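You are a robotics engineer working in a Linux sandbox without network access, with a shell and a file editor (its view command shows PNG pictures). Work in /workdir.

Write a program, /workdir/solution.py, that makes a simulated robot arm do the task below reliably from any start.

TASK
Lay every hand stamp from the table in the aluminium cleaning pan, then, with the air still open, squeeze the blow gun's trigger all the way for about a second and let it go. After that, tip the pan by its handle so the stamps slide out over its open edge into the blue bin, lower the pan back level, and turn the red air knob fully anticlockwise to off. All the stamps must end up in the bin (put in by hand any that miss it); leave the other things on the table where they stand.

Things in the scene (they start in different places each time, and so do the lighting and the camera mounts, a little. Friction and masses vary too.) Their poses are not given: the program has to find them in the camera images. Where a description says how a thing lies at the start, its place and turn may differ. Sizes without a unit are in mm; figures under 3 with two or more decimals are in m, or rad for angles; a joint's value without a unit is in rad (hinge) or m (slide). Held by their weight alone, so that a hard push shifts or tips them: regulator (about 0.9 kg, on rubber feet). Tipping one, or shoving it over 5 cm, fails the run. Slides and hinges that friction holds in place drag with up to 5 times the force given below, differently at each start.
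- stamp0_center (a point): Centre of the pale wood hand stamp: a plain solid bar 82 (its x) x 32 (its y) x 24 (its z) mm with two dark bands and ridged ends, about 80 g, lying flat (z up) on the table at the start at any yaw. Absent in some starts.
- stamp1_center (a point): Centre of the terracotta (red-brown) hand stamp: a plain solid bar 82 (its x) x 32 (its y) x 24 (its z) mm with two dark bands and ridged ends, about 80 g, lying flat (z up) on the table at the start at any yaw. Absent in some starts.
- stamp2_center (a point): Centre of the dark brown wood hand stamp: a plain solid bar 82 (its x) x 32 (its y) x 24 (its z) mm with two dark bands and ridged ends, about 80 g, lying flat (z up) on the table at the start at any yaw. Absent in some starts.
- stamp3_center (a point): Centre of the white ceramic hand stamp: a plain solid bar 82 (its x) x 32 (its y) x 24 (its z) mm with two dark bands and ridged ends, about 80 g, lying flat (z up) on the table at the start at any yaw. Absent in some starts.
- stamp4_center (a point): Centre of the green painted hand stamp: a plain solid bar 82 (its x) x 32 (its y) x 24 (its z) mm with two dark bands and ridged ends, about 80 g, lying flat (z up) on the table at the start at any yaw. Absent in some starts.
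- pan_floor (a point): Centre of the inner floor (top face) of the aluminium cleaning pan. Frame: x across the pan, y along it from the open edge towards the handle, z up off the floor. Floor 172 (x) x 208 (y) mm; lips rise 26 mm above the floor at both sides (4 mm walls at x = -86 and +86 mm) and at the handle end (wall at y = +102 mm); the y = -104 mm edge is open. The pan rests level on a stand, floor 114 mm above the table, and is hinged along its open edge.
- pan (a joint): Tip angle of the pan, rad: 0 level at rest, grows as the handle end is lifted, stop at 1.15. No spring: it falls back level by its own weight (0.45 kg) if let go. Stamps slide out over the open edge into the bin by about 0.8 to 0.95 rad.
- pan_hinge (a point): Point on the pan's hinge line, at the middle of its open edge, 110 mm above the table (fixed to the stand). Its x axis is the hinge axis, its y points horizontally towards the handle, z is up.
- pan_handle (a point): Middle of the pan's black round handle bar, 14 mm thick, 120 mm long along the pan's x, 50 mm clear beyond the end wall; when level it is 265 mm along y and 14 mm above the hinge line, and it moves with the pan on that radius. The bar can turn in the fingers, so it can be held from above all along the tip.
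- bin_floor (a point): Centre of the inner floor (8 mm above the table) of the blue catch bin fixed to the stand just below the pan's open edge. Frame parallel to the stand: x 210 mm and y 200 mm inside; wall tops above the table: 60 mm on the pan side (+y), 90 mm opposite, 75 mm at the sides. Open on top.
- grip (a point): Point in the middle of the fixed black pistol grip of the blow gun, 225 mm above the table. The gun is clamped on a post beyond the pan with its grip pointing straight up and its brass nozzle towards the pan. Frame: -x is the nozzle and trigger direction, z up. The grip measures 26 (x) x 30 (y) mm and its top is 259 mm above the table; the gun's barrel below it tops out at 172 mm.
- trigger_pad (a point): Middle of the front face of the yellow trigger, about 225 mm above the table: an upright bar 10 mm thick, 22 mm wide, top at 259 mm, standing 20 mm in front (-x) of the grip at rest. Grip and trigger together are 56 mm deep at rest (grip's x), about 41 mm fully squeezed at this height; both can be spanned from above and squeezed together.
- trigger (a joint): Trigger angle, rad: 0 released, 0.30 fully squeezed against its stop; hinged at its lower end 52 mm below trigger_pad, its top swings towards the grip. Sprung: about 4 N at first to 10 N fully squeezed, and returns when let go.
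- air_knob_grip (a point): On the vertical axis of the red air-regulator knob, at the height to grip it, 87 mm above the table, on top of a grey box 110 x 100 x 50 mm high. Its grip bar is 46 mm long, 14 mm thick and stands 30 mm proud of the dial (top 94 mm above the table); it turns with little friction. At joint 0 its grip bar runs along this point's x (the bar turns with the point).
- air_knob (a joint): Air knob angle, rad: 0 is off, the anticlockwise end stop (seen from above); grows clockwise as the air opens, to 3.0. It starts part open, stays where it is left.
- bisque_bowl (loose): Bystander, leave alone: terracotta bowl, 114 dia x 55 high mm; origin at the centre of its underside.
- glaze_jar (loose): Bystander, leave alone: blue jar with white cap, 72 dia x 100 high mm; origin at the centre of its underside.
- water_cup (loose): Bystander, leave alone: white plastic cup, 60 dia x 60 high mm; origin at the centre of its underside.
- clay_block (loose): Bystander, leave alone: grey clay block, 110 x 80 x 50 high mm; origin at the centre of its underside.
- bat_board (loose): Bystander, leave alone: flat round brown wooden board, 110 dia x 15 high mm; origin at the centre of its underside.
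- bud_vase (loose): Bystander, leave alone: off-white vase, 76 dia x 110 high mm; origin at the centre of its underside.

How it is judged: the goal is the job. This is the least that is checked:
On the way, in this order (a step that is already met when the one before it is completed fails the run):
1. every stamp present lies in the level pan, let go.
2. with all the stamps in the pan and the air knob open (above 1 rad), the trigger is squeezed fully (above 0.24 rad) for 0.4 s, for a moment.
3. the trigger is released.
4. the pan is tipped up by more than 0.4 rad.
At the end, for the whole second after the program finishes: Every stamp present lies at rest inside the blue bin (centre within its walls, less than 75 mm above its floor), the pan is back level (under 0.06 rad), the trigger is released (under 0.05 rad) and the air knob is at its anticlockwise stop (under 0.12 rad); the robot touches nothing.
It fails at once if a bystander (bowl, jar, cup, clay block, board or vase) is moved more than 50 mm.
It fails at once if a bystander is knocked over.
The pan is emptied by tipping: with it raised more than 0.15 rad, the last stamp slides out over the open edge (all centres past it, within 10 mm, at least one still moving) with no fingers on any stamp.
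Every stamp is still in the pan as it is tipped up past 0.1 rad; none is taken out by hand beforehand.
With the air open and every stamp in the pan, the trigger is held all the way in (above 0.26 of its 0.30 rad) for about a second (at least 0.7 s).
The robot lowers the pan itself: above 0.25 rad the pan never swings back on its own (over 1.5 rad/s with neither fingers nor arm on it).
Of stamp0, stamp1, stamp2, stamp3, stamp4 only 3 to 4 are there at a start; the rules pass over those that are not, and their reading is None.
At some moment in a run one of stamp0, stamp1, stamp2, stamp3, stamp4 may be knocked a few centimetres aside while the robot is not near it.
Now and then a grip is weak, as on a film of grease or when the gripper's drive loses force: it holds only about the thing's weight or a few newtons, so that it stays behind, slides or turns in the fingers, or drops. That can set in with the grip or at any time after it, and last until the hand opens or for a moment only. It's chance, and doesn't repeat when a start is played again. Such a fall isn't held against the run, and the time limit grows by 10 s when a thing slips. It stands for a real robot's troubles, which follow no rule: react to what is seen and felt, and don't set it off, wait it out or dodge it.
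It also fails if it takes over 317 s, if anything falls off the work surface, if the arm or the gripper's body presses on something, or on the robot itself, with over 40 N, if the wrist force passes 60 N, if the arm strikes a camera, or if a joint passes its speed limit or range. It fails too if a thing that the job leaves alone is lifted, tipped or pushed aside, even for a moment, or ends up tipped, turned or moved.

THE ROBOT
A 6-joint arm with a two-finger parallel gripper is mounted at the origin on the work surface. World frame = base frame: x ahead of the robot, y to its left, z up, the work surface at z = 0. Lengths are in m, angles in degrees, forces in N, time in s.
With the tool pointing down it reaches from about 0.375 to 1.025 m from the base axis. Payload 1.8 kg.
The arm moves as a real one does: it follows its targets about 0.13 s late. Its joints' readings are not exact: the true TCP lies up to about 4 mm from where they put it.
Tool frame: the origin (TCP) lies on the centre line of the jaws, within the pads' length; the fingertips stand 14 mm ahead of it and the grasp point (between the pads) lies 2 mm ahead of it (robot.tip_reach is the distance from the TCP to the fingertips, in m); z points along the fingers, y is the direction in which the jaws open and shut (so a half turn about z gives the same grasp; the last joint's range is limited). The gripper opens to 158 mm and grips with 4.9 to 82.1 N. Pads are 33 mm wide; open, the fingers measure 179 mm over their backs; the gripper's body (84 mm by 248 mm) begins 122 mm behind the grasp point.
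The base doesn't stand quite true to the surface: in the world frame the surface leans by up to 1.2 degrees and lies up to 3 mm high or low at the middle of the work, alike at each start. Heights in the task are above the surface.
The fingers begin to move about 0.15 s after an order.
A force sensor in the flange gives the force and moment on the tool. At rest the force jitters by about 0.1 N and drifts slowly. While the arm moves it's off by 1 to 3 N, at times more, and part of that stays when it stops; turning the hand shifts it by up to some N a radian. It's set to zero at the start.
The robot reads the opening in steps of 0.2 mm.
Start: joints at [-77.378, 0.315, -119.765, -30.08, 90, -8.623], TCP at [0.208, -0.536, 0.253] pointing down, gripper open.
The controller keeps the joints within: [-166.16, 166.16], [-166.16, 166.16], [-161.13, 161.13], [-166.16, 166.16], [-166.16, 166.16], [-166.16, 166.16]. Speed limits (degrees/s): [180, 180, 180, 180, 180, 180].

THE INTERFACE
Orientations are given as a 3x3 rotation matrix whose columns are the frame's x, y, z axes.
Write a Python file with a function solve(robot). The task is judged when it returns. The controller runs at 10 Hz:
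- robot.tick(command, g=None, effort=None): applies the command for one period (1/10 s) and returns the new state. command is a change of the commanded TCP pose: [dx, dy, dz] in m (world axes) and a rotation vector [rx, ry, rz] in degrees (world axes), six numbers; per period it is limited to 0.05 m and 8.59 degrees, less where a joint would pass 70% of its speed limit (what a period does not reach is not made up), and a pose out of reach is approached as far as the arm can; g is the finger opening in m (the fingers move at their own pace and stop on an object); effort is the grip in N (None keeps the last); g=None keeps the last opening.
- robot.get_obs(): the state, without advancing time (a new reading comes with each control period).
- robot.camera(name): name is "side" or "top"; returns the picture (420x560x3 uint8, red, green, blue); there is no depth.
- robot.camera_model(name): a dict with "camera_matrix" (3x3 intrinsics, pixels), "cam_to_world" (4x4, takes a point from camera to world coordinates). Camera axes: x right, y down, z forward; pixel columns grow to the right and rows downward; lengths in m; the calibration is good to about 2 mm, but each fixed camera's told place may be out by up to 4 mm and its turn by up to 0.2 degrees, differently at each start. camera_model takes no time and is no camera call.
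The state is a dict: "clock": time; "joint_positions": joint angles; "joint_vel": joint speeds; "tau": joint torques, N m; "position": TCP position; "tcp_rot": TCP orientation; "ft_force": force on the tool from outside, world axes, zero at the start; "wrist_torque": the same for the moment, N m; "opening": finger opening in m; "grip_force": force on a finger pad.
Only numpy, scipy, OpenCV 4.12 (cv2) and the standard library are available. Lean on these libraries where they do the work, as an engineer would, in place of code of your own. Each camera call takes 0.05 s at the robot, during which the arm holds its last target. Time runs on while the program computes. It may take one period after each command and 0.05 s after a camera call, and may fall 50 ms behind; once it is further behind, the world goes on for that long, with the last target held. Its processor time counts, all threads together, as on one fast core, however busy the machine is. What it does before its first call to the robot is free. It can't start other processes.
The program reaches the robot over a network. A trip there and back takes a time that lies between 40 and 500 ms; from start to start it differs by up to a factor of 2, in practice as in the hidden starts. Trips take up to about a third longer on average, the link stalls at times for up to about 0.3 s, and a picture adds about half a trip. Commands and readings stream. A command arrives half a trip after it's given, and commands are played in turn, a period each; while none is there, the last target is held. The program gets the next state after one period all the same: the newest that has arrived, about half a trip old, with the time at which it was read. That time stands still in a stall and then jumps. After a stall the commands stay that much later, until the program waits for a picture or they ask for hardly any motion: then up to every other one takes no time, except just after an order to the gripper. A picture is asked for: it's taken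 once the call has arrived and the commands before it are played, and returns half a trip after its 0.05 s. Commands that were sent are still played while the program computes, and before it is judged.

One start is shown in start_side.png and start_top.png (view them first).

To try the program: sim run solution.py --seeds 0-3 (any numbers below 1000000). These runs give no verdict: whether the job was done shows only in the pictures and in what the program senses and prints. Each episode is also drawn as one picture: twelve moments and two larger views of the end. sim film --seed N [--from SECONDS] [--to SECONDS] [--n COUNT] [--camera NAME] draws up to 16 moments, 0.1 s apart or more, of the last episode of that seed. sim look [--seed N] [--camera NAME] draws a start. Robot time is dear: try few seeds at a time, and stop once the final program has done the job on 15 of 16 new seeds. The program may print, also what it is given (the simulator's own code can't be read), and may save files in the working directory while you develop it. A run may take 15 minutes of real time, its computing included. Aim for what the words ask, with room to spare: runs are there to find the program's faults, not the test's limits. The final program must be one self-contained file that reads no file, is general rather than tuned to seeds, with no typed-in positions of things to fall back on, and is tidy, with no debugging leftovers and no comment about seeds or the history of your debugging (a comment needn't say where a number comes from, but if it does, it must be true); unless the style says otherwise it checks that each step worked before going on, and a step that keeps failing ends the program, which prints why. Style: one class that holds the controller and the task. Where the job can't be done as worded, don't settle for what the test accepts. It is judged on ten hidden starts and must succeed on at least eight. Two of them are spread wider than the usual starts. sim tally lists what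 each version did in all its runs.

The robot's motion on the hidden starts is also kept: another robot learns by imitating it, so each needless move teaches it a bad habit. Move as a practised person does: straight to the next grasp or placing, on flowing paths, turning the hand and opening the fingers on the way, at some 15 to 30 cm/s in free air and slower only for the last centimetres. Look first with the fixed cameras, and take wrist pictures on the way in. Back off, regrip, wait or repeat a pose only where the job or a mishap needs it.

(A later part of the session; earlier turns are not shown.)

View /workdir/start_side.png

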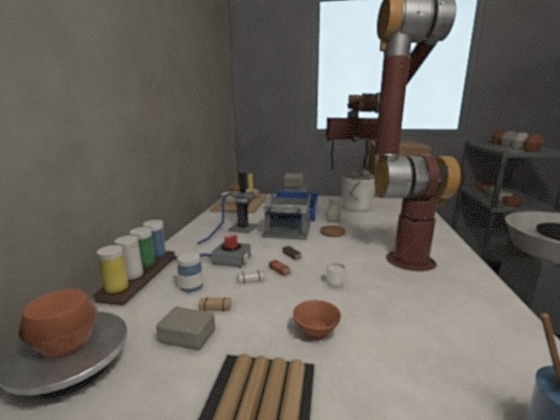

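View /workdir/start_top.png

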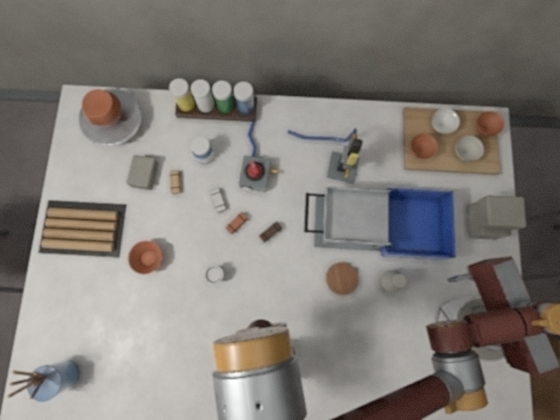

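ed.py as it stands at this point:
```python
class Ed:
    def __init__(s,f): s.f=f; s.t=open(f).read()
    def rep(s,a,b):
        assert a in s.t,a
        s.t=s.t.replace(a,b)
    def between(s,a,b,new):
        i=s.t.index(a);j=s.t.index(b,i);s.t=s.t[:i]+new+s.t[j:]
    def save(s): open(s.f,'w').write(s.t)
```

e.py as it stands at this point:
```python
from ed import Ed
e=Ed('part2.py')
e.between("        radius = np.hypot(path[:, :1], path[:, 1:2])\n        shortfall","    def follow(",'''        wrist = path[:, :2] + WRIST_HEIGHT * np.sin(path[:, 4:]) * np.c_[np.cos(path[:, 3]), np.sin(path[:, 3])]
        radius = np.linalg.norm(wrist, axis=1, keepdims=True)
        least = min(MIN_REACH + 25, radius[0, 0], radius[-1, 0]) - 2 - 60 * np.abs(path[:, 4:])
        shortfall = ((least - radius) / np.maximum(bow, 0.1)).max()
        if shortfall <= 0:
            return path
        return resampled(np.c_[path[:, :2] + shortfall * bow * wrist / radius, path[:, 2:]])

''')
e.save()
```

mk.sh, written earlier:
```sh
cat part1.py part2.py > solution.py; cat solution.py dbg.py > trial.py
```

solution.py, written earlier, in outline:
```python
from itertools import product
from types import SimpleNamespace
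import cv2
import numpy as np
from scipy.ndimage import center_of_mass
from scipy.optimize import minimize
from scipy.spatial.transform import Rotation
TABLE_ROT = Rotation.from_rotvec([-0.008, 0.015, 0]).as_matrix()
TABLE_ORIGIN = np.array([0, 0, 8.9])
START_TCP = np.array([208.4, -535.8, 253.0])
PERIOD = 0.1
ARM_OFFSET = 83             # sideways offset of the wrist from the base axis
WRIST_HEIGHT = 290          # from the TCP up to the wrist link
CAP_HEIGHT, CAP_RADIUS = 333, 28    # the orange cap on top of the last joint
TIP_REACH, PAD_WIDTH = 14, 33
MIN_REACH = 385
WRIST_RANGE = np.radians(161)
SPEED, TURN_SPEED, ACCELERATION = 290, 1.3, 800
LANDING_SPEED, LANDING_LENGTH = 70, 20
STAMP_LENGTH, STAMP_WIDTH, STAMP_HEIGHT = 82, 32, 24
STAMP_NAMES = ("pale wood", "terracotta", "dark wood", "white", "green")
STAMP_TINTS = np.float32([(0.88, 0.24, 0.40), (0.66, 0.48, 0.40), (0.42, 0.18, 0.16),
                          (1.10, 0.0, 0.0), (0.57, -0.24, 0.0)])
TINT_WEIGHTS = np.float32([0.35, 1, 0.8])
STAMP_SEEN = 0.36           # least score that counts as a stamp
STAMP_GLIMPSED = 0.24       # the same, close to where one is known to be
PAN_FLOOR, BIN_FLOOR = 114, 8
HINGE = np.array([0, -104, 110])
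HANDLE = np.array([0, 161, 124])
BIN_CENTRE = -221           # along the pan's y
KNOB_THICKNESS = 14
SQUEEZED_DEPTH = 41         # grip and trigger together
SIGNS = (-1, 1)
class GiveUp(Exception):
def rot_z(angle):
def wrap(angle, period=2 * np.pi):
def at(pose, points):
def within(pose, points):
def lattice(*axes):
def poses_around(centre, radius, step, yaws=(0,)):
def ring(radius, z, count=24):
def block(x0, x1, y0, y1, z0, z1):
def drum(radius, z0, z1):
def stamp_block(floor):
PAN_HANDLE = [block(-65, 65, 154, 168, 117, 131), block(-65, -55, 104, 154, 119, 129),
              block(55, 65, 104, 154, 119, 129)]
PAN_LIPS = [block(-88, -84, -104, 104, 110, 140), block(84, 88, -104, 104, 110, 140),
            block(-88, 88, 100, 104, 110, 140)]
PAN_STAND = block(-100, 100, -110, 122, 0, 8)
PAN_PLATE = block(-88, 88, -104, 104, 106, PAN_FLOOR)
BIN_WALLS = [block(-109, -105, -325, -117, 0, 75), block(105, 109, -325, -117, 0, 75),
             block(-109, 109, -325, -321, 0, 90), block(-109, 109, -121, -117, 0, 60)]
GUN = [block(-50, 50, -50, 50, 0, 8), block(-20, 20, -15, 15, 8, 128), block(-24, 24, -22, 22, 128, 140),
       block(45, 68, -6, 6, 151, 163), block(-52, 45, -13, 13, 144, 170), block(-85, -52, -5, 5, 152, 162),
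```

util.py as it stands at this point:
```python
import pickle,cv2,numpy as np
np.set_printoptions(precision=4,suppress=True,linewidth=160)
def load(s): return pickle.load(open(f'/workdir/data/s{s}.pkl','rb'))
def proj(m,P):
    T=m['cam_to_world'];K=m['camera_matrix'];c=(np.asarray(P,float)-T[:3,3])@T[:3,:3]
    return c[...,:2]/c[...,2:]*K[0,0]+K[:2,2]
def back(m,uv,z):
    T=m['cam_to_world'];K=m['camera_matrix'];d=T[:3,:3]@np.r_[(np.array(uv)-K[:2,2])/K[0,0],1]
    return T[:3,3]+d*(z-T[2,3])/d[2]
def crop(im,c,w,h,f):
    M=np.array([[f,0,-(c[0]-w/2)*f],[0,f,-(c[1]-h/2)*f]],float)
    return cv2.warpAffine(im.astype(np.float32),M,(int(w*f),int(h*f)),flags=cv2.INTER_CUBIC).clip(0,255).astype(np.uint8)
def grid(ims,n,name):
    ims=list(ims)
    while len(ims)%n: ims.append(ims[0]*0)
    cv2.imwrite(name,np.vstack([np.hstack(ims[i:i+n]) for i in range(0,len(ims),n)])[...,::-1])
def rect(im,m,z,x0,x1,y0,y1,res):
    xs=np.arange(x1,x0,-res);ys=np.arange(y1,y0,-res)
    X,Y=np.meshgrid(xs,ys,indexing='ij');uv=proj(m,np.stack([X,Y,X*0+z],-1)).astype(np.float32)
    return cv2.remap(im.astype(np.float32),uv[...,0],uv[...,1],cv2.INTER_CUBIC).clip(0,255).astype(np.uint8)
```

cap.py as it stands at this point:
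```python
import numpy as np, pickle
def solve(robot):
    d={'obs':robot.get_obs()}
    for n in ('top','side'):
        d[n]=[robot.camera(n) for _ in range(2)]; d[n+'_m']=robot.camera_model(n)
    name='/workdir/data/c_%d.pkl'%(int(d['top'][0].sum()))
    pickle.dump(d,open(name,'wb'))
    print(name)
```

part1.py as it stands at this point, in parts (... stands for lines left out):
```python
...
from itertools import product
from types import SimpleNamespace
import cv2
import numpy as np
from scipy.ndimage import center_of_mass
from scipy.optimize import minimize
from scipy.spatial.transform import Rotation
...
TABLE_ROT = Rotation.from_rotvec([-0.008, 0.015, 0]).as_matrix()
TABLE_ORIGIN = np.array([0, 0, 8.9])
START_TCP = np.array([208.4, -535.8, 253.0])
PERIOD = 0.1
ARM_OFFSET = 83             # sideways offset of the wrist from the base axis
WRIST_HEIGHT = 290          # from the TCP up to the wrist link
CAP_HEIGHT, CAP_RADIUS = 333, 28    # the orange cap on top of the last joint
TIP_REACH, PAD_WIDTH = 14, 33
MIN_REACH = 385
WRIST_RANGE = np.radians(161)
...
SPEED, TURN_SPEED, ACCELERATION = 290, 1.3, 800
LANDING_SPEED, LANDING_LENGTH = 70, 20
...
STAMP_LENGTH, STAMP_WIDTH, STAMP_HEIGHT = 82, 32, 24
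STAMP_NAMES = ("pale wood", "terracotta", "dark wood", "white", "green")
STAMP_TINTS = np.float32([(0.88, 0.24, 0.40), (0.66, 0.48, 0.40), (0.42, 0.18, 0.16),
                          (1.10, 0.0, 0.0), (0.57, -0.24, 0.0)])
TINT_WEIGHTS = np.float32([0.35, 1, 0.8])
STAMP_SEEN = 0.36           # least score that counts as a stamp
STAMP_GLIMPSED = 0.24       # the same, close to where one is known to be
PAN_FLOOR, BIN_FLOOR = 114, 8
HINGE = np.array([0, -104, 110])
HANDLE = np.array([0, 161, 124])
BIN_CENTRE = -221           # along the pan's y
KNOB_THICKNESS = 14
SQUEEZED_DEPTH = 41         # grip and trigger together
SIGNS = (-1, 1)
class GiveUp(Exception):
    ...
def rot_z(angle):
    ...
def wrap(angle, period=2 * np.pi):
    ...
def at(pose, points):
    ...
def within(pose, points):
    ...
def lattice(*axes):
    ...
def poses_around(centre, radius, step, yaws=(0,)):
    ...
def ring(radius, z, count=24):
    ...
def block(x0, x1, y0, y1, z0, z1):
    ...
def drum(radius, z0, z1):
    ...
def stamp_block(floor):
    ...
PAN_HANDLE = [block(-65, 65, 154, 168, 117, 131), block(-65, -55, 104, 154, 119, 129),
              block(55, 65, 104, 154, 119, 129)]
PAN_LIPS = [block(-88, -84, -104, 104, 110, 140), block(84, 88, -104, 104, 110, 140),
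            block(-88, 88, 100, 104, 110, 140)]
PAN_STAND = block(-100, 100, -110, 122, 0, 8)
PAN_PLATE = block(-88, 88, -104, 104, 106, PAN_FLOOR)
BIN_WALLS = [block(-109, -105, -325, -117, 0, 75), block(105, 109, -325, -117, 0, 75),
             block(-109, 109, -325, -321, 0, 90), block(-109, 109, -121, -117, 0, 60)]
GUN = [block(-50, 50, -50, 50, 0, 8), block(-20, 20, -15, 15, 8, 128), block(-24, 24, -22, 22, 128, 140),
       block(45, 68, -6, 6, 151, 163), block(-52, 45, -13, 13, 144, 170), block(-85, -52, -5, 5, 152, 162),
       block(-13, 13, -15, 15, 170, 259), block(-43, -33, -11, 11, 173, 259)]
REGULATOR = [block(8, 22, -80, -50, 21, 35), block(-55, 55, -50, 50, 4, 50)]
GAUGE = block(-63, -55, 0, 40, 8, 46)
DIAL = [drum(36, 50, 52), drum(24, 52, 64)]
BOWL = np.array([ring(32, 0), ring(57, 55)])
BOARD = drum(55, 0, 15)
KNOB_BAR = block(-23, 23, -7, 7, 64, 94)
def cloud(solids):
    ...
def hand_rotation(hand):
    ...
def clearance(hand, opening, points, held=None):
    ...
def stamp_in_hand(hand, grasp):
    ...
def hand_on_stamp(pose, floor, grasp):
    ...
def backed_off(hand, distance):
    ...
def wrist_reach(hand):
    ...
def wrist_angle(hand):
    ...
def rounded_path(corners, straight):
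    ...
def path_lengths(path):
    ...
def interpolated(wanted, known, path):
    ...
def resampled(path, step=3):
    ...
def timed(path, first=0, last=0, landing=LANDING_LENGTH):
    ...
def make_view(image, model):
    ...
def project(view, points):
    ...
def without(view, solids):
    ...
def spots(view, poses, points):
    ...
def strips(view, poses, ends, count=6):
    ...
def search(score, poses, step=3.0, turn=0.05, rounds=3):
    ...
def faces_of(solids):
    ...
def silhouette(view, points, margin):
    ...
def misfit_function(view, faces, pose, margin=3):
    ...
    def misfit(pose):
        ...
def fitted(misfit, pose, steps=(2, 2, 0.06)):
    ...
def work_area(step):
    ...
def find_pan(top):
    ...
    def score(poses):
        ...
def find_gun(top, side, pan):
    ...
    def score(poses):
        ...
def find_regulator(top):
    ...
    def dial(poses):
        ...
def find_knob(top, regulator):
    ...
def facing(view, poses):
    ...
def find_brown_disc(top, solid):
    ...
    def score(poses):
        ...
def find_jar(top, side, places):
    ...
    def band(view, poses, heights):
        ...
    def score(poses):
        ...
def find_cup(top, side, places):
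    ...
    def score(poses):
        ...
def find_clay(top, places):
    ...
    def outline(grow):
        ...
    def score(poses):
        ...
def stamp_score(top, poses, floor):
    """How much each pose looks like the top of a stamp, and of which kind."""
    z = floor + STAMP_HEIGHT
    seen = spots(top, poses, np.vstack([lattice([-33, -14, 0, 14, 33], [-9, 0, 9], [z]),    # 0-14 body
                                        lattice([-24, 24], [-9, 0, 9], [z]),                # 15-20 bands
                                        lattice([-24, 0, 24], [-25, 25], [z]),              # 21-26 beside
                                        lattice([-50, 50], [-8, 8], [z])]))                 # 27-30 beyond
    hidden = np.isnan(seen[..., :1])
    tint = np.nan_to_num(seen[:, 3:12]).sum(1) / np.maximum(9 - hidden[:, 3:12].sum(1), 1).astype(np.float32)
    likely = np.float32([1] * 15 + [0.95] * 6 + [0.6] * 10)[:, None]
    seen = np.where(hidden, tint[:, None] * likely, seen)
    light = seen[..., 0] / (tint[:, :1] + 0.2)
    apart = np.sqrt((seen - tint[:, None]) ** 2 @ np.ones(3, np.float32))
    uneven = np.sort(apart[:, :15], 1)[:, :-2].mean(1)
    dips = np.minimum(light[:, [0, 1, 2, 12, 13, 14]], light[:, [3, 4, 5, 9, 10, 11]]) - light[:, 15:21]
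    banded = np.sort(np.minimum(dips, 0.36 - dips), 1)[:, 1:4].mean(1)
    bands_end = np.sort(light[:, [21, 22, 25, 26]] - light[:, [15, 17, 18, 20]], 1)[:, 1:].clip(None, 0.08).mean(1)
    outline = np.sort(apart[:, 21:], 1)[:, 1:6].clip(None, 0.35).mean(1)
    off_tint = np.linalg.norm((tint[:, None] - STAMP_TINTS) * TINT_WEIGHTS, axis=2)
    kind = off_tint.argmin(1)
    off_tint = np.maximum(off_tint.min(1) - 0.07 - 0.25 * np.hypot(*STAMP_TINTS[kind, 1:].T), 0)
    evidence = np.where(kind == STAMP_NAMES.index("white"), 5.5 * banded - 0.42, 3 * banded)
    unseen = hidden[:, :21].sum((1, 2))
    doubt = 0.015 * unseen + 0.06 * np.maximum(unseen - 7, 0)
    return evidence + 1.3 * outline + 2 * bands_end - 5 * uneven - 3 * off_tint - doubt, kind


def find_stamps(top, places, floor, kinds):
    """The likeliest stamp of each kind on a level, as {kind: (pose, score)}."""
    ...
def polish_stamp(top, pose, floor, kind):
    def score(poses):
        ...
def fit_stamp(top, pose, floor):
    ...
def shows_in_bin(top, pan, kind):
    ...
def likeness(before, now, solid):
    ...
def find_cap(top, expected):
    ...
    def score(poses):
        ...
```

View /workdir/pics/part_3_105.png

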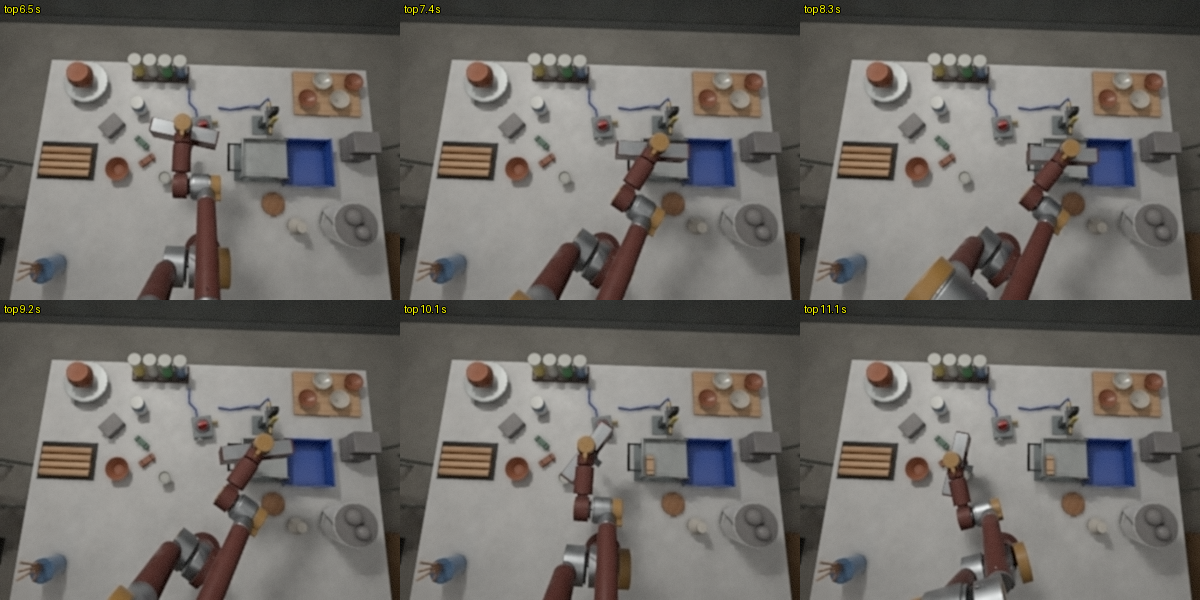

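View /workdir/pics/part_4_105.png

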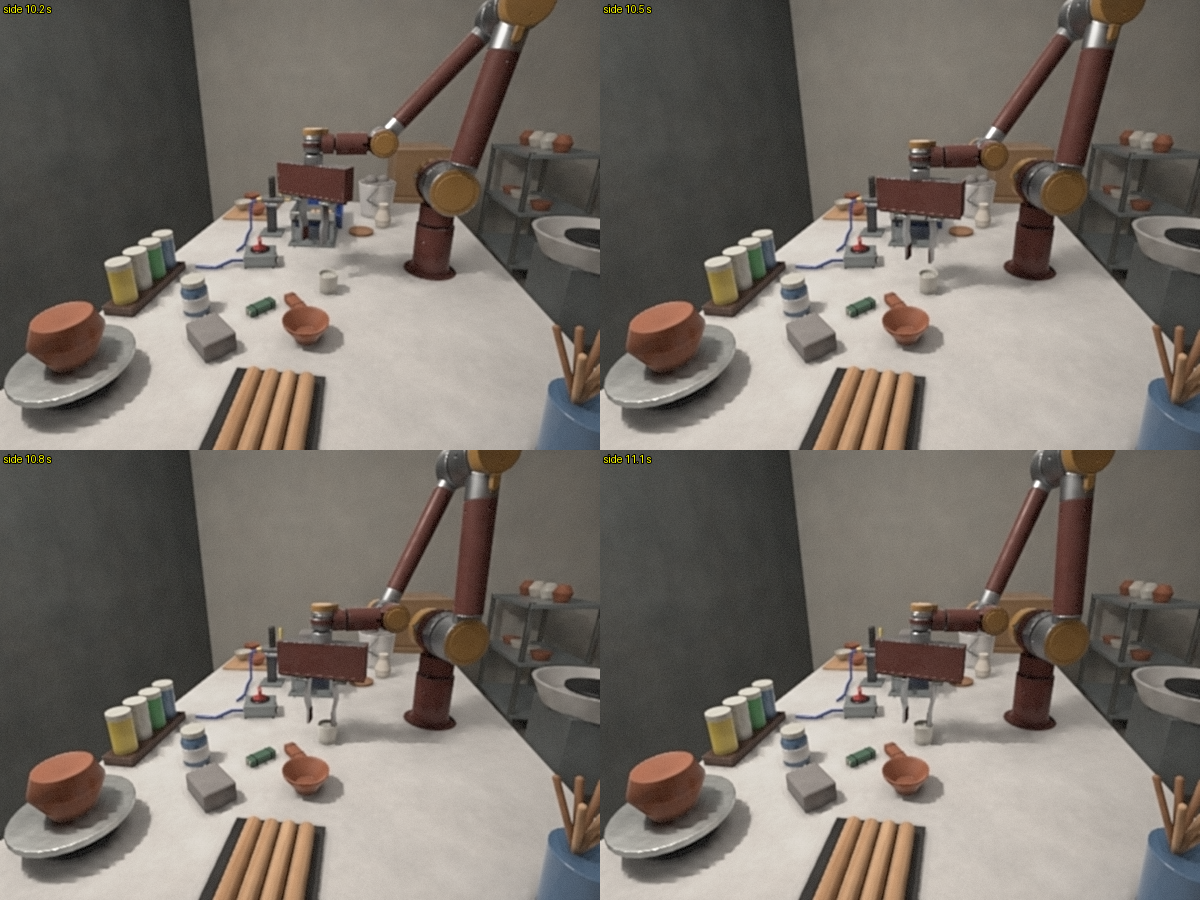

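```bash
cd /workdir && sed -i 's/for _ in range(2)/for _ in range(1)/' cap.py && sim run cap.py --seeds 105-107,200-239 > cap2.log; python3 - <<'E'
import re,os
t=open('cap2.log').read()
for s,f in re.findall(r'seed (\d+): ran.*?(/workdir/data/c_\d+.pkl)',t,re.S): os.rename(f,f'data/s{s}.pkl')
E
head -5 cap2.log; ls data | wc -l; cat t11.py
```

```text
seed 105: ran (1.67 s)
  peaks (forces smoothed over 0.04 s; joint_speed as a share of its limit): {'wrist_N': 0.23, 'joint_speed': 0.0}
  printed:
    /workdir/data/c_73857458.pkl
seed 106: ran (1.57 s)
75
exec(open('fake.py').read().split('for seed in')[0])
from util import grid,crop
import cv2
fs=S.find_stamps;ims=[];res={}
def f(*a):
    r=fs(*a);res.clear();res.update(r);res['v']=a[0];return r
S.find_stamps=f
for seed in eval(sys.argv[1]):
    d=load(seed);r=Fake(d);c=r.c=S.StampCleaner(r);c.survey()
    print(seed,' '.join('%5.2f'%(res[k][1] if k in res else -1) for k in range(5)),len(c.stamps))
    for k in range(5):
        if k in res and .22<res[k][1]<.56:
            u=S.project(res['v'],np.r_[res[k][0][:2],24]);im=d['top'][0].copy();im[np.isnan(res['v'].pixels[...,0])]//=2;a=crop(im,u,50,50,4);cv2.putText(a,'%d k%d %.2f'%(seed,k,res[k][1]),(0,15),0,.6,(255,255,0),2);ims.append(a)
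grid(ims,9,'/tmp/a.png')
```

```bash
cd /workdir && export OPENBLAS_NUM_THREADS=1; python3 t11.py '[105,106,107,*range(200,240)]' | paste - -; cat > ov.py <<'E'
exec(open('fake.py').read().split('for seed in')[0])
from util import grid,crop
import cv2
ims=[]
for seed in eval(sys.argv[1]):
    d=load(seed);r=Fake(d);c=r.c=S.StampCleaner(r)
    try: c.survey()
    except S.GiveUp as e: print(seed,e)
    v=S.make_view(d['top'][0],d['top_m']);u=S.project(v,np.array([500.,230,0]));W,H,Z=200,170,2.3
    im=crop(d['top'][0],u,W,H,Z)
    for s,col in [(s,(255,0,0)) for s in c.solids[-5:]]+[(S.at(st.pose,S.stamp_block(0)),(255,255,0)) for st in c.stamps.values()]:
        cv2.polylines(im,[((S.project(v,s[1])-u+(W/2,H/2))*Z*16).round().astype(np.int32)],True,col,1,cv2.LINE_AA,4)
    cv2.putText(im,str(seed),(0,20),0,.7,(255,255,0),2);ims.append(im)
grid(ims,4,sys.argv[2])
E
python3 ov.py '[105,106,107,*range(200,213)]' /tmp/b.png
```

View /tmp/a.png

View /tmp/b.png

```text
105  0.87  0.79  0.23  0.42  0.81 4	106  0.84  0.75  0.69  0.62 -1.00 4
107  0.83  0.70  0.73  0.16  0.93 4	200  0.92 -1.00  0.71  0.70  0.89 4
201 -1.00  0.69  0.11  0.73  0.95 3	202  0.78  0.72  0.67  0.57 -1.00 4
203  0.92 -1.00  0.77  0.64  0.83 4	204  0.83  0.78  0.72  0.74 -1.00 4
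205  0.84  0.67  0.75  0.07  0.85 4	206  0.80  0.03  0.74  0.33  0.73 3
207  0.14  0.07  0.85  0.68  0.85 3	208  0.88  0.75  0.18  0.23  0.95 3
209  0.10  0.75  0.71  0.73  0.75 4	210  0.77  0.09  0.60  0.78  0.81 4
211  0.91 -1.00  0.82  0.74  0.79 4	212  0.83  0.69  0.61  0.59 -1.00 4
213  0.88 -1.00  0.71 -1.00  0.83 3	214  0.76  0.61  0.70  0.64 -1.00 4
215 -1.00  0.75  0.82 -1.00  0.92 3	216 -1.00  0.75  0.20  0.57  0.83 3
217  0.89  0.74  0.79 -1.00  0.92 4	218  0.78 -1.00  0.70  0.62  0.89 4
219  0.59  0.13  0.69  0.68  0.80 4	220 -1.00  0.65  0.67  0.69  0.71 4
221  0.85  0.66  0.72  0.54 -1.00 4	222 -1.00  0.22  0.55  0.64  0.73 3
223  0.87 -1.00  0.81  0.64  0.74 4	224  0.84  0.73  0.24  0.36  0.75 3
225  0.78 -1.00  0.80  0.71 -1.00 3	226  0.87  0.69  0.63 -1.00  0.77 4
227  0.77 -1.00  0.67  0.66 -1.00 3	228  0.83 -1.00  0.77 -1.00  0.86 3
229  0.84  0.65  0.72  0.06  0.75 4	230  0.83  0.78  0.85 -1.00  0.81 4
231  0.85  0.70  0.68 -1.00  0.71 4	232  0.06  0.75  0.65  0.72 -1.00 3
233 -1.00  0.70  0.83  0.63  0.86 4	234  0.89  0.71  0.85  0.72 -1.00 4
235  0.85  0.74  0.69  0.57 -1.00 4	236  0.89  0.76  0.61  0.56 -1.00 4
237  0.09  0.69  0.86  0.29  0.40 3	238  0.86  0.73  0.02  0.55 -1.00 3
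239  0.84 -1.00  0.79 -1.00  0.64 3
```

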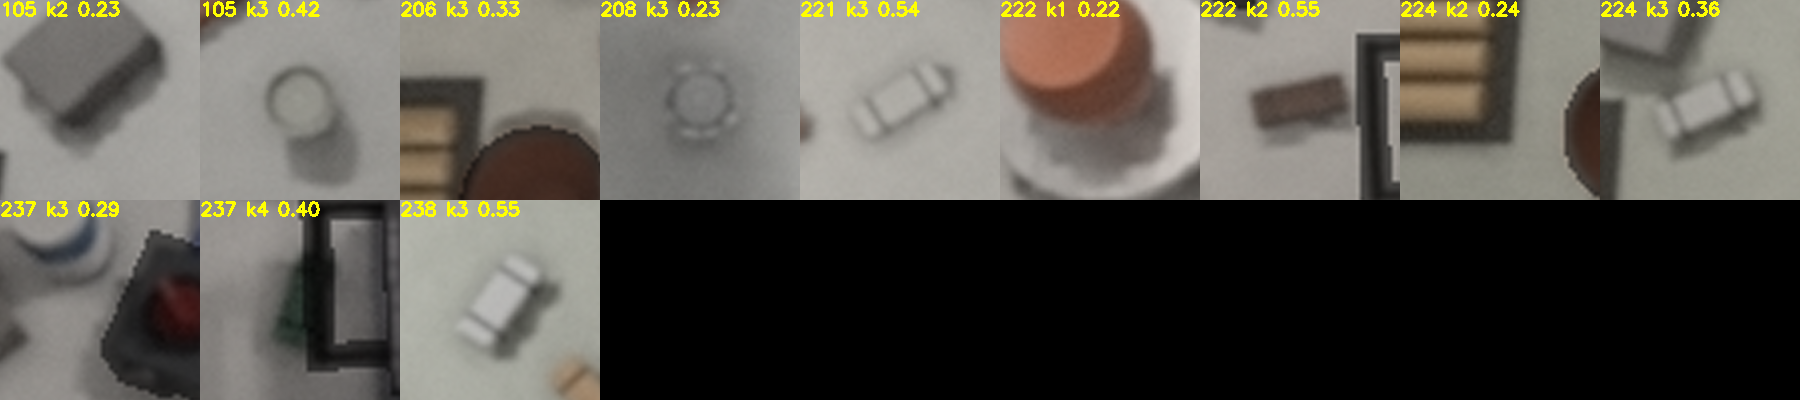

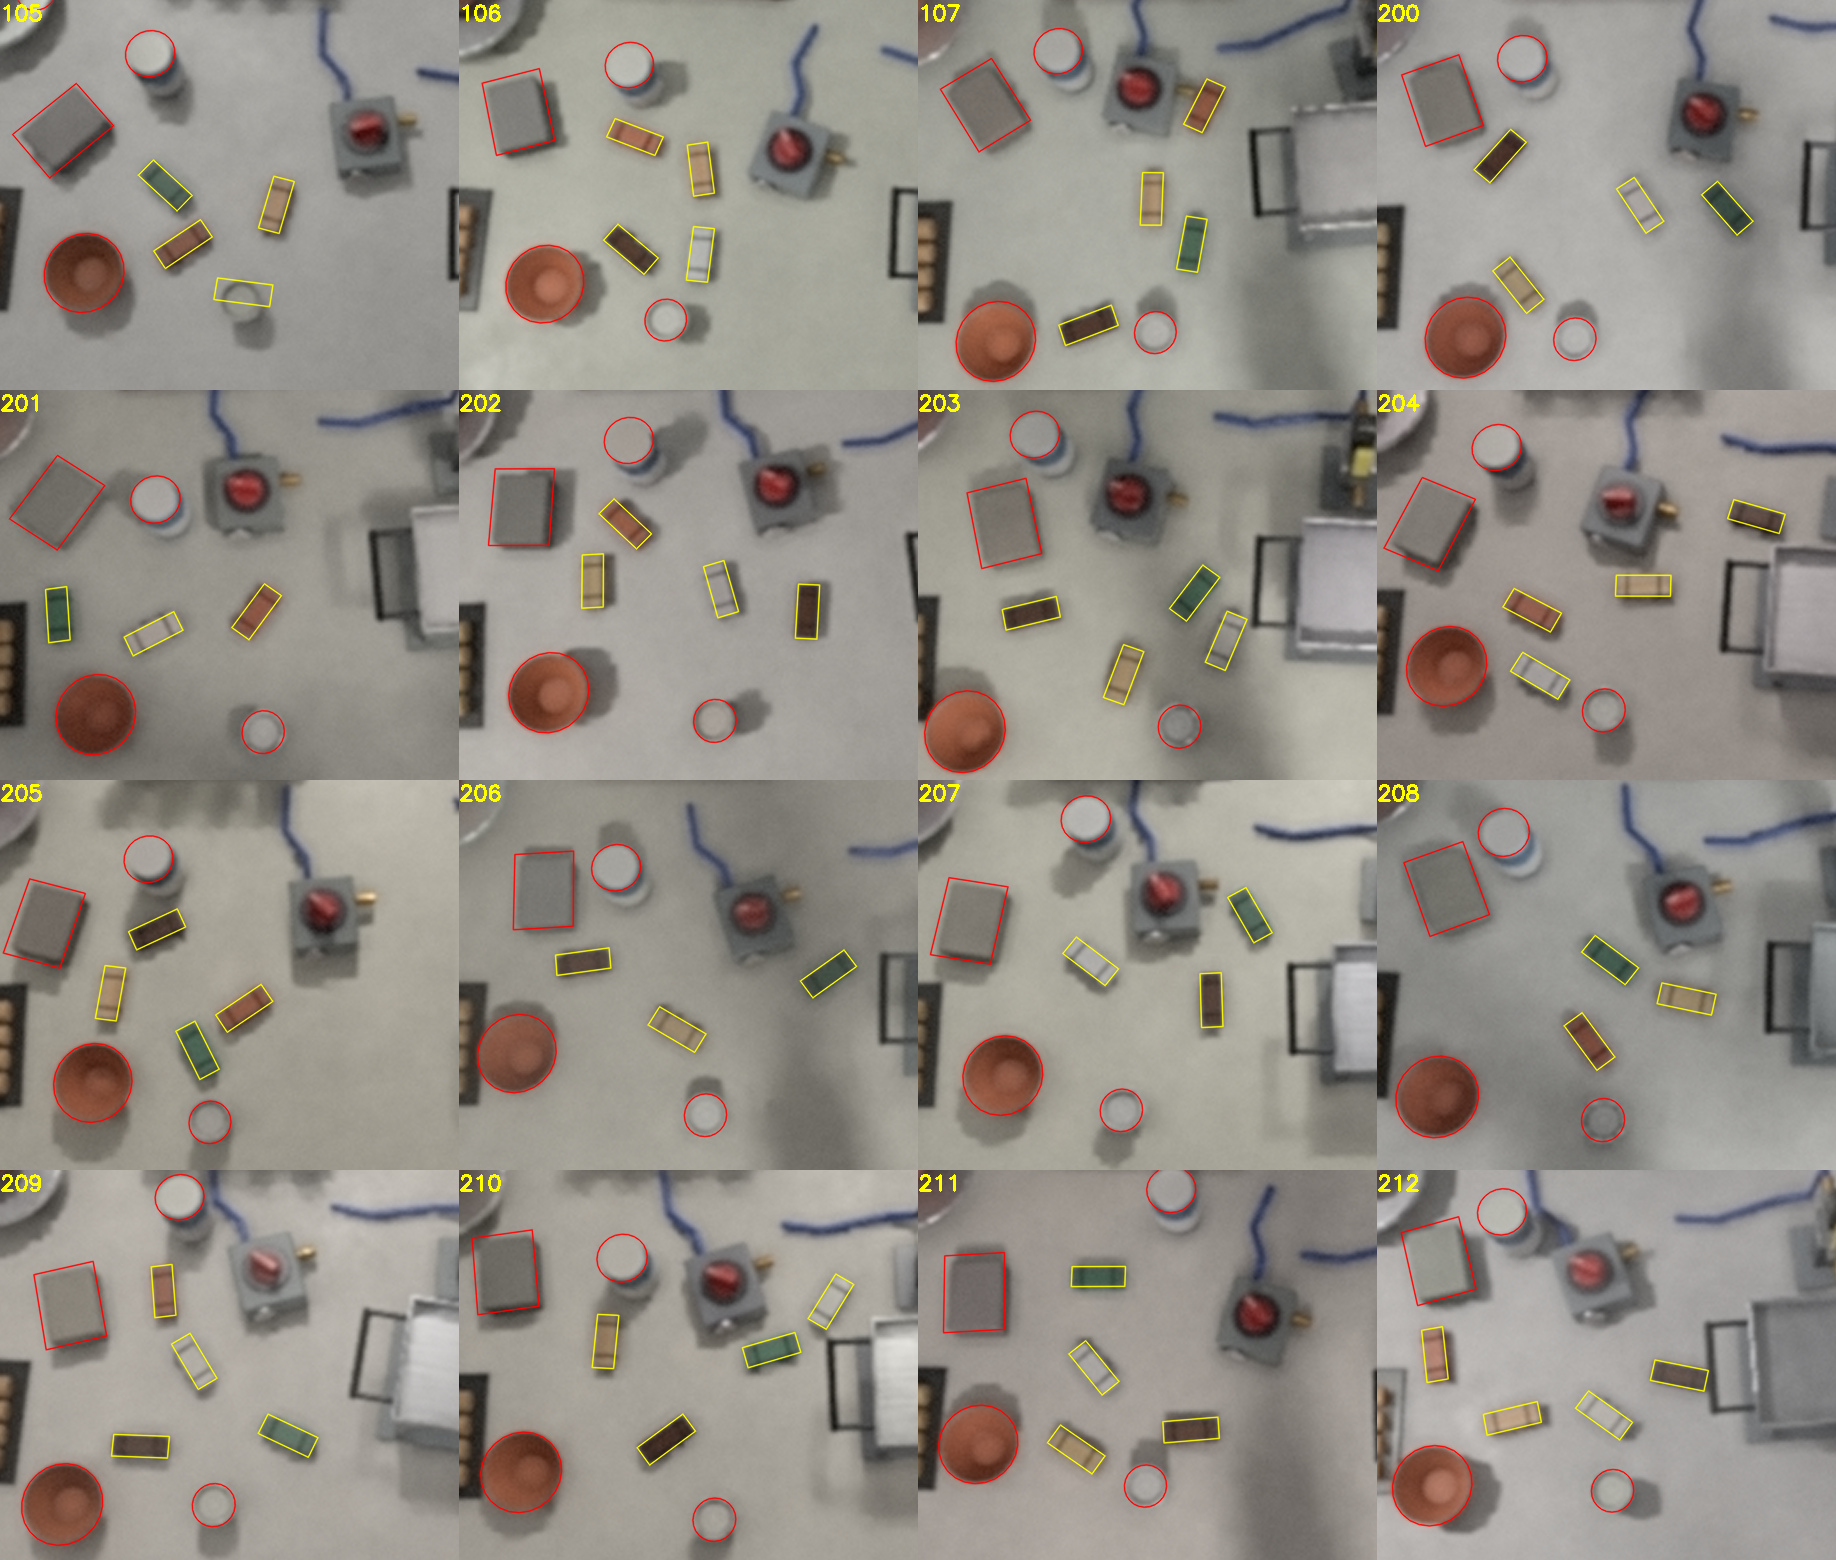

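```bash
cd /workdir && cat > t12.py <<'E'
exec(open('fake.py').read().split('for seed in')[0])
from solution import *
import pickle
np.set_printoptions(precision=2)
SEEDS=[*range(32),105,106,107,*range(200,240)]
fs=S.find_stamps;res={};ps=S.polish_stamp
def f(*a):
    r=fs(*a);res['v']=a[0];res['places']=a[1];return r
S.find_stamps=f
out=[]
for seed in SEEDS:
    d=load(seed);r=Fake(d);c=r.c=S.StampCleaner(r);c.survey();v=res['v'];pl=res['places']
    side=make_view(d['side'][0],d['side_m'])
    cup0=find_cup(v,side,pl);cup=c.solids[-1];jar0=find_jar(v,side,pl)
    e=np.linalg.norm(cup0.mean((0,1))-cup.mean((0,1)));e2=np.linalg.norm(jar0.mean((0,1))-c.solids[-3].mean((0,1)))
    if e>3 or e2>3: print(seed,'cup/jar differs',e,e2)
    poses=(pl[:,None]+lattice([0],[0],np.arange(12)*np.pi/12)).reshape(-1,3)
    val,k=stamp_score(v,poses,0);left=np.where(k==3,np.nan_to_num(val,nan=-9),-9);cand=[]
    for _ in range(6):
        cand.append(polish_stamp(v,poses[left.argmax()],0,3));left[np.linalg.norm(poses[:,:2]-poses[left.argmax(),:2],axis=1)<30]=-9
    true=c.stamps[3].pose if 3 in c.stamps and seed!=105 else max(cand,key=lambda c:c[1])[0] if seed==224 else None
    out.append((seed,v,cand,true))
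pickle.dump(out,open('/tmp/white.pkl','wb'))
E
OPENBLAS_NUM_THREADS=1 python3 t12.py; cat > t13.py <<'E'
import pickle,numpy as np
from solution import *
np.set_printoptions(precision=2,suppress=True,linewidth=200)
out=pickle.load(open('/tmp/white.pkl','rb'))
xs=np.arange(-34,35,2.);P=lattice(xs,[-11,-5.5,0,5.5,11],[24])
def ncc(v,poses):
    L=spots(v,poses,P)[...,0].reshape(len(poses),len(xs),5)
    L=np.where(np.isnan(L),np.nanmean(L,(1,2),keepdims=True),L)
    t=-np.exp(-((np.abs(xs)-24)/3.5)**2/2);t-=t.mean();t/=np.linalg.norm(t)*5**.5
    L=L-L.mean(1,keepdims=True)
    return (L*t[:,None]).sum((1,2))/np.linalg.norm(L,axis=(1,2))
T=[];F=[]
for seed,v,cand,true in out:
    for p,s in cand:
        n=search(lambda q:ncc(v,q),p[None],step=1,turn=.04,rounds=2)[1]
        if true is not None and np.linalg.norm(p[:2]-true[:2])<6: T.append((seed,s,ncc(v,p[None])[0],n))
        elif true is None or np.linalg.norm(p[:2]-true[:2])>30: F.append((seed,s,ncc(v,p[None])[0],n))
T=np.array(T);F=np.array(F);print(len(T),len(F));print(T[np.argsort(T[:,3])][:6]);print(T[np.argsort(T[:,1])][:6]);print(F[np.argsort(-F[:,3])][:8]);print(F[np.argsort(-F[:,1])][:10])
E
python3 t13.py 2>&1 | grep -v Warn
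```

```text
6 cup/jar differs 220.5810508633958 0.0
12 cup/jar differs 180.39955654047495 0.0
20 cup/jar differs 216.4000924214221 0.0
31 cup/jar differs 5.830951894845301 0.0
105 cup/jar differs 577.4028056738206 0.0
201 cup/jar differs 217.0921463342238 0.0
203 cup/jar differs 138.23530663329106 0.0
214 cup/jar differs 371.59790096285536 0.0
220 cup/jar differs 133.843191832831 0.0
48 400
[[203.     0.64   0.74   0.75]
 [ 13.     0.51   0.88   0.91]
 [ 18.     0.66   0.9    0.96]
 [ 20.     0.77   0.95   0.96]
 [218.     0.62   0.92   0.96]
 [  2.     0.67   0.96   0.98]]
[[224.     0.36   0.9    0.98]
 [ 13.     0.51   0.88   0.91]
 [  3.     0.53   0.93   0.99]
 [221.     0.54   0.97   0.99]
 [238.     0.55   0.95   1.  ]
 [236.     0.56   0.98   0.99]]
[[202.     0.36   0.88   0.93]
 [  5.     0.21   0.89   0.92]
 [105.     0.42   0.91   0.92]
 [ 17.     0.27   0.86   0.91]
 [ 29.     0.16   0.84   0.91]
 [212.     0.1    0.84   0.9 ]
 [ 30.     0.18   0.87   0.89]
 [232.     0.12   0.87   0.89]]
[[  2.     0.56   0.77   0.8 ]
 [105.     0.42   0.91   0.92]
 [201.     0.4    0.74   0.76]
 [202.     0.36   0.88   0.93]
 [204.     0.36   0.51   0.66]
 [206.     0.33   0.54   0.61]
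 [227.     0.32   0.48   0.64]
 [237.     0.29   0.65   0.67]
 [216.     0.28   0.74   0.85]
 [ 17.     0.27   0.86   0.91]]
```

```bash
cd /workdir && cat >> t13.py <<'E'
from util import grid,crop
import cv2
rows=[]
for seed,v,cand,true in out:
    for p,s in cand:
        lab=1 if true is not None and np.linalg.norm(p[:2]-true[:2])<6 else 0 if true is None or np.linalg.norm(p[:2]-true[:2])>30 else -1
        if lab<0: continue
        top=spots(v,p,lattice([-33,-14,0,14,33],[-9,0,9],[24]))[0]; ends=np.nanmean(top[[0,1,2,12,13,14],0]); mid=np.nanmean(top[3:12,0])
        sur=spots(v,p,np.vstack([lattice([-40,-20,0,20,40],[-30,30],[24]),lattice([-55,55],[-12,12],[24])]))[0,:,0]
        rows.append((lab,seed,s,ncc(v,p[None])[0],mid/np.nanmedian(sur),ends/np.nanmedian(sur),mid/np.nanpercentile(sur,75),mid,*np.nanmean(top[:,1:],0),v,p))
A=np.array([r[:-2] for r in rows]);t=A[:,0]==1
print('true min/max');print(A[t].min(0));print(A[t].max(0));print(A[t][np.argsort(A[t][:,4])][:6]);idx=[i for i in np.argsort(-A[:,2]) if not t[i]][:20];print(A[idx])
ims=[]
for i in idx+[i for i in np.argsort(A[:,4]) if t[i]][:7]:
    v,p=rows[i][-2:];g=np.nan_to_num(v.pixels[...,:1]).repeat(3,2)*300-130;u=project(v,np.r_[p[:2],24]);a=crop(g,u,50,50,4)
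    cv2.polylines(a,[((project(v,at(p,stamp_block(0)[1]))-u+25)*4).astype(np.int32)],True,(255,0,0));cv2.putText(a,'%d %d %.2f'%tuple(A[i,:3]),(0,15),0,.6,(255,255,0),2);ims.append(a)
grid(ims,9,'/tmp/a.png')
E
python3 t13.py 2>&1 | grep -v Warn | sed -n '/true min/,$p'
```

View /tmp/a.png

```text
true min/max
[ 1.      2.      0.3598  0.7412  0.9907  0.9994  0.9859  0.9143 -0.0692 -0.1019]
[  1.     238.       0.7848   0.9892   1.2878   1.279    1.2118   1.2169   0.0674   0.05  ]
[[  1.       2.       0.672    0.9637   0.9907   1.0016   0.9859   1.0079  -0.0031  -0.0058]
 [  1.     216.       0.5744   0.9748   1.0077   1.0008   0.9878   1.0763   0.0267   0.0151]
 [  1.      17.       0.6102   0.9847   1.0152   1.0211   0.9932   1.0896   0.0022   0.001 ]
 [  1.      21.       0.5633   0.9815   1.019    1.0174   1.0097   1.0395   0.0176  -0.0276]
 [  1.       7.       0.6674   0.8564   1.0211   0.9994   0.9914   1.0388  -0.0096   0.0319]
 [  1.     233.       0.6348   0.9836   1.0264   1.0231   1.0163   1.0462  -0.0014   0.0394]]
[[  0.       2.       0.561    0.7686   0.9874   1.0268   0.9548   0.9874  -0.0021  -0.0006]
 [  0.     105.       0.4192   0.9149   0.9464   0.9407   0.9254   0.9554  -0.0086   0.0377]
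 [  0.     201.       0.3986   0.7399   0.8916   0.998    0.8514   0.9551  -0.0452  -0.0908]
 [  0.     202.       0.3615   0.8757   0.9757   0.9611   0.9629   1.0287   0.0215   0.0366]
 [  0.     204.       0.3604   0.5116   0.9348   1.063    0.9277   0.9279  -0.0086  -0.0142]
 [  0.     206.       0.3264   0.5396   0.9352   0.8762   0.9148   0.9616   0.0151   0.0184]
 [  0.     227.       0.3176   0.4813   0.9684   1.0062   0.939    0.9989  -0.0067  -0.015 ]
 [  0.     237.       0.2898   0.6499   1.0449   0.9482   0.9587   0.8847  -0.0114  -0.0024]
 [  0.     216.       0.2841   0.7409   0.9318   0.9674   0.9027   0.9527  -0.0372   0.0371]
 [  0.      17.       0.2682   0.8551   0.9724   0.9673   0.9566   1.0369  -0.0078   0.0402]
 [  0.     201.       0.2495   0.6408   0.9525   1.0588   0.8393   0.989   -0.0232  -0.0422]
 [  0.     211.       0.2434   0.4563   1.0594   0.9262   0.9136   0.927    0.0046   0.0109]
 [  0.       8.       0.2424   0.8227   0.9611   0.9125   0.8702   0.8233   0.0085   0.0299]
 [  0.     208.       0.2256   0.7441   1.036    1.0263   0.9211   0.8719  -0.0003   0.0018]
 [  0.     222.       0.2236   0.6385   0.9851   0.9602   0.952    0.9932  -0.0061  -0.0068]
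 [  0.       5.       0.2082   0.8852   1.0333   0.9903   1.0162   1.0642   0.0003  -0.0312]
 [  0.      30.       0.1811   0.8701   1.0453   0.9819   1.0161   1.0226  -0.002   -0.0022]
 [  0.       1.       0.1721   0.7629   0.9488   0.9534   0.9397   1.0162  -0.0364   0.0384]
 [  0.     203.       0.1686   0.6404   1.1079   1.0442   0.9116   0.9354  -0.0072  -0.0161]
 [  0.      29.       0.1613   0.8382   0.9777   0.9678   0.9692   1.0029   0.0022   0.0053]]
```

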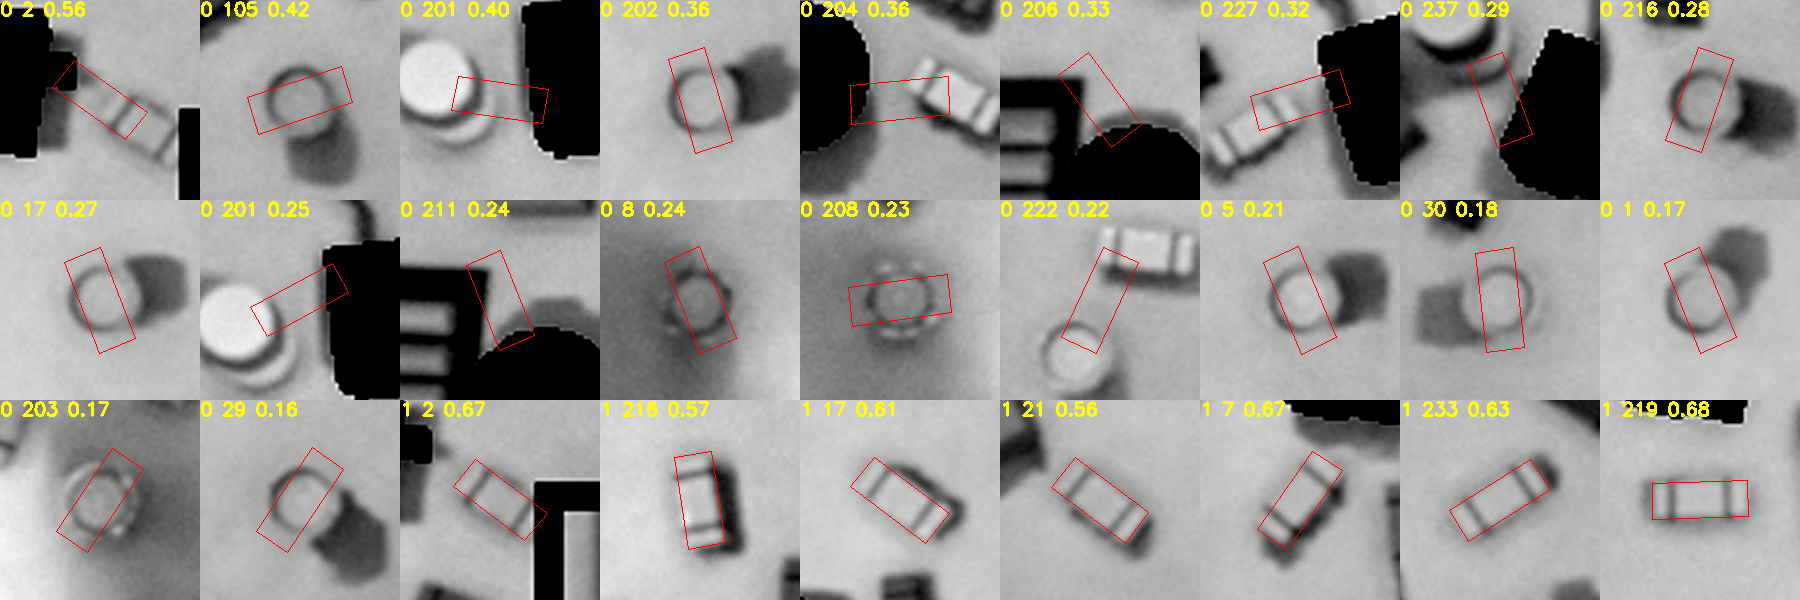

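```bash
cd /workdir && cat > e.py <<'E'
from ed import Ed
e=Ed('part1.py')
e.rep('''    evidence = np.where(kind == STAMP_NAMES.index("white"), 5.5 * banded - 0.42, 3 * banded)
    unseen = hidden[:, :21].sum((1, 2))
''','''    unseen = hidden[:, :21].sum((1, 2))
    # White is easily mimicked by the cup's rim or by shadows, but those are no lighter than the table.
    around = np.sort(np.where(hidden[:, 21:, 0], light[:, 7:8], light[:, 21:]), 1)[:, 4:8].mean(1)
    shine = np.minimum(light[:, 3:12].mean(1), light[:, [0, 1, 2, 12, 13, 14]].mean(1)) - around
    white = 5.5 * banded - 0.42 - 0.01 * unseen + (5 * shine.clip(-0.1, 0.03) if floor == 0 else 0)
    evidence = np.where(kind == STAMP_NAMES.index("white"), white, 3 * banded)
''')
e.save()
E
python3 e.py; sh mk.sh; export OPENBLAS_NUM_THREADS=1; python3 t12.py >/dev/null;  python3 t13.py 2>&1 | sed -n '1p;8,13p;22,31p'
cat > t14.py <<'E'
exec(open('fake.py').read().split('for seed in')[0])
import cv2,glob,pickle,os
from solution import *
np.set_printoptions(precision=2)
def report(tag,c,top):
    top=c.without_hand(top);o=[]
    for st in c.stamps.values():
        _,fl,poses=c.levels()[2];r=find_stamps(c.bare(top,fl),poses,fl,[st.kind]).get(st.kind)
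        t=spots(top,r[0],ring(6,32,4))[0].mean(0)-STAMP_TINTS[st.kind] if r else None
        o.append('k%d %.2f %s %s'%(st.kind,r[1] if r else -1,shows_in_bin(top,c.pan,st.kind),t))
    print(tag,' | '.join(o),'absent',[shows_in_bin(top,c.pan,k) for k in range(5) if k not in c.stamps])
for seed in (106,107):
    d=load(seed);r=Fake(d);c=r.c=S.StampCleaner(r);c.survey()
    im=cv2.resize(cv2.imread(glob.glob(f'pics/film_*_{seed}.png')[0] if 0 else sorted(glob.glob(f'pics/film_*_{seed}.png'),key=os.path.getmtime)[0])[675:,:600,::-1],(560,420),interpolation=cv2.INTER_AREA)
    c.hand=np.array([600,400,150,0,0.]);r.g=.04;c.state=r.get_obs();report(seed,c,make_view(im,d['top_m']))
for f in glob.glob('logs/*'):
    log,pics,dd=pickle.load(open(f,'rb'));p=[p for p in pics if p[0]=='top' and p[4].startswith('check_bin/picture')]
    if not p: continue
    d=dict(top=[pics[0][1]],side=[pics[1][1]],top_m=dd['models']['top'],side_m=dd['models']['side']);r=Fake(d);c=r.c=S.StampCleaner(r);c.survey()
    c.hand=p[-1][3];r.g=.04;c.state=r.get_obs();report(f[5:],c,make_view(p[-1][1],d['top_m']))
E
python3 t14.py
```

```text
49 401
[[224.     0.51   0.9    0.98]
 [202.     0.59   0.98   0.99]
 [ 13.     0.62   0.86   0.92]
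 [  3.     0.68   0.93   0.99]
 [221.     0.69   0.97   0.99]
 [238.     0.7    0.95   1.  ]]
[[  2.     0.47   0.74   0.79]
 [202.     0.34   0.92   0.93]
 [208.     0.27   0.77   0.77]
 [ 17.     0.26   0.87   0.91]
 [227.     0.25   0.48   0.64]
 [219.     0.24   0.7    0.72]
 [  8.     0.21   0.75   0.78]
 [105.     0.2    0.91   0.92]
 [232.     0.15   0.84   0.88]
 [  5.     0.15   0.89   0.92]]
106 k0 0.40 True [-0.02  0.06  0.02] | k3 -1.00 True None | k1 0.46 True [0.01 0.17 0.14] | k2 0.48 True [-0.07  0.02 -0.02] absent [np.False_]
107 k4 0.15 True [ 0.1  -0.13 -0.13] | k0 0.44 True [ 0.1   0.04 -0.1 ] | k2 -1.00 True None | k1 -1.00 False None absent [np.False_]
l_1419673.pkl k3 -1.00 True None | k0 0.16 True [-0.02 -0.01  0.01] | k4 -1.00 True None | k1 -1.00 True None absent [np.True_]
l_1541243.pkl k0 -1.00 True None | k4 0.77 True [-0.13 -0.08 -0.04] | k1 -1.00 True None absent [np.True_, np.False_]
l_1494102.pkl k0 0.20 True [-0.15 -0.05  0.02] | k2 0.18 True [-0.01 -0.   -0.04] | k3 0.15 True [-0.04 -0.14 -0.13] | k1 0.22 True [0.03 0.1  0.11] absent [np.False_]
l_1710898.pkl k0 -1.00 True None | k3 0.18 True [ 0.06 -0.09 -0.05] | k1 -1.00 True None | k4 0.63 True [ 0.   -0.12 -0.14] absent [np.True_]
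l_1710808.pkl k3 -1.00 True None | k1 0.50 True [ 0.34 -0.01 -0.05] | k2 0.51 True [ 0.18  0.01 -0.05] absent [np.False_, np.False_]
l_1710547.pkl k3 -1.00 True None | k0 0.13 True [0.15 0.04 0.13] | k2 0.46 True [0.13 0.03 0.01] absent [np.False_, np.False_]
l_1643682.pkl k0 0.24 True [0.07 0.03 0.  ] | k3 0.28 True [ 0.02  0.01 -0.03] | k1 -1.00 True None | k4 0.48 True [ 0.09 -0.08 -0.05] absent [np.True_]
l_1574877.pkl k4 0.57 True [ 0.07 -0.16 -0.08] | k1 -1.00 True None | k2 -1.00 False None absent [np.False_, np.False_]
l_1657377.pkl k4 0.51 True [ 0.1  -0.17 -0.06] | k0 0.44 True [0.16 0.03 0.09] | k3 0.14 True [ 0.1  -0.04 -0.02] absent [np.False_, np.True_]
l_1715471.pkl k0 0.19 True [-0.1   0.03 -0.02] | k1 0.51 True [-0.02  0.05 -0.  ] | k2 0.26 True [-0.12  0.04  0.01] absent [np.False_, np.False_]
```

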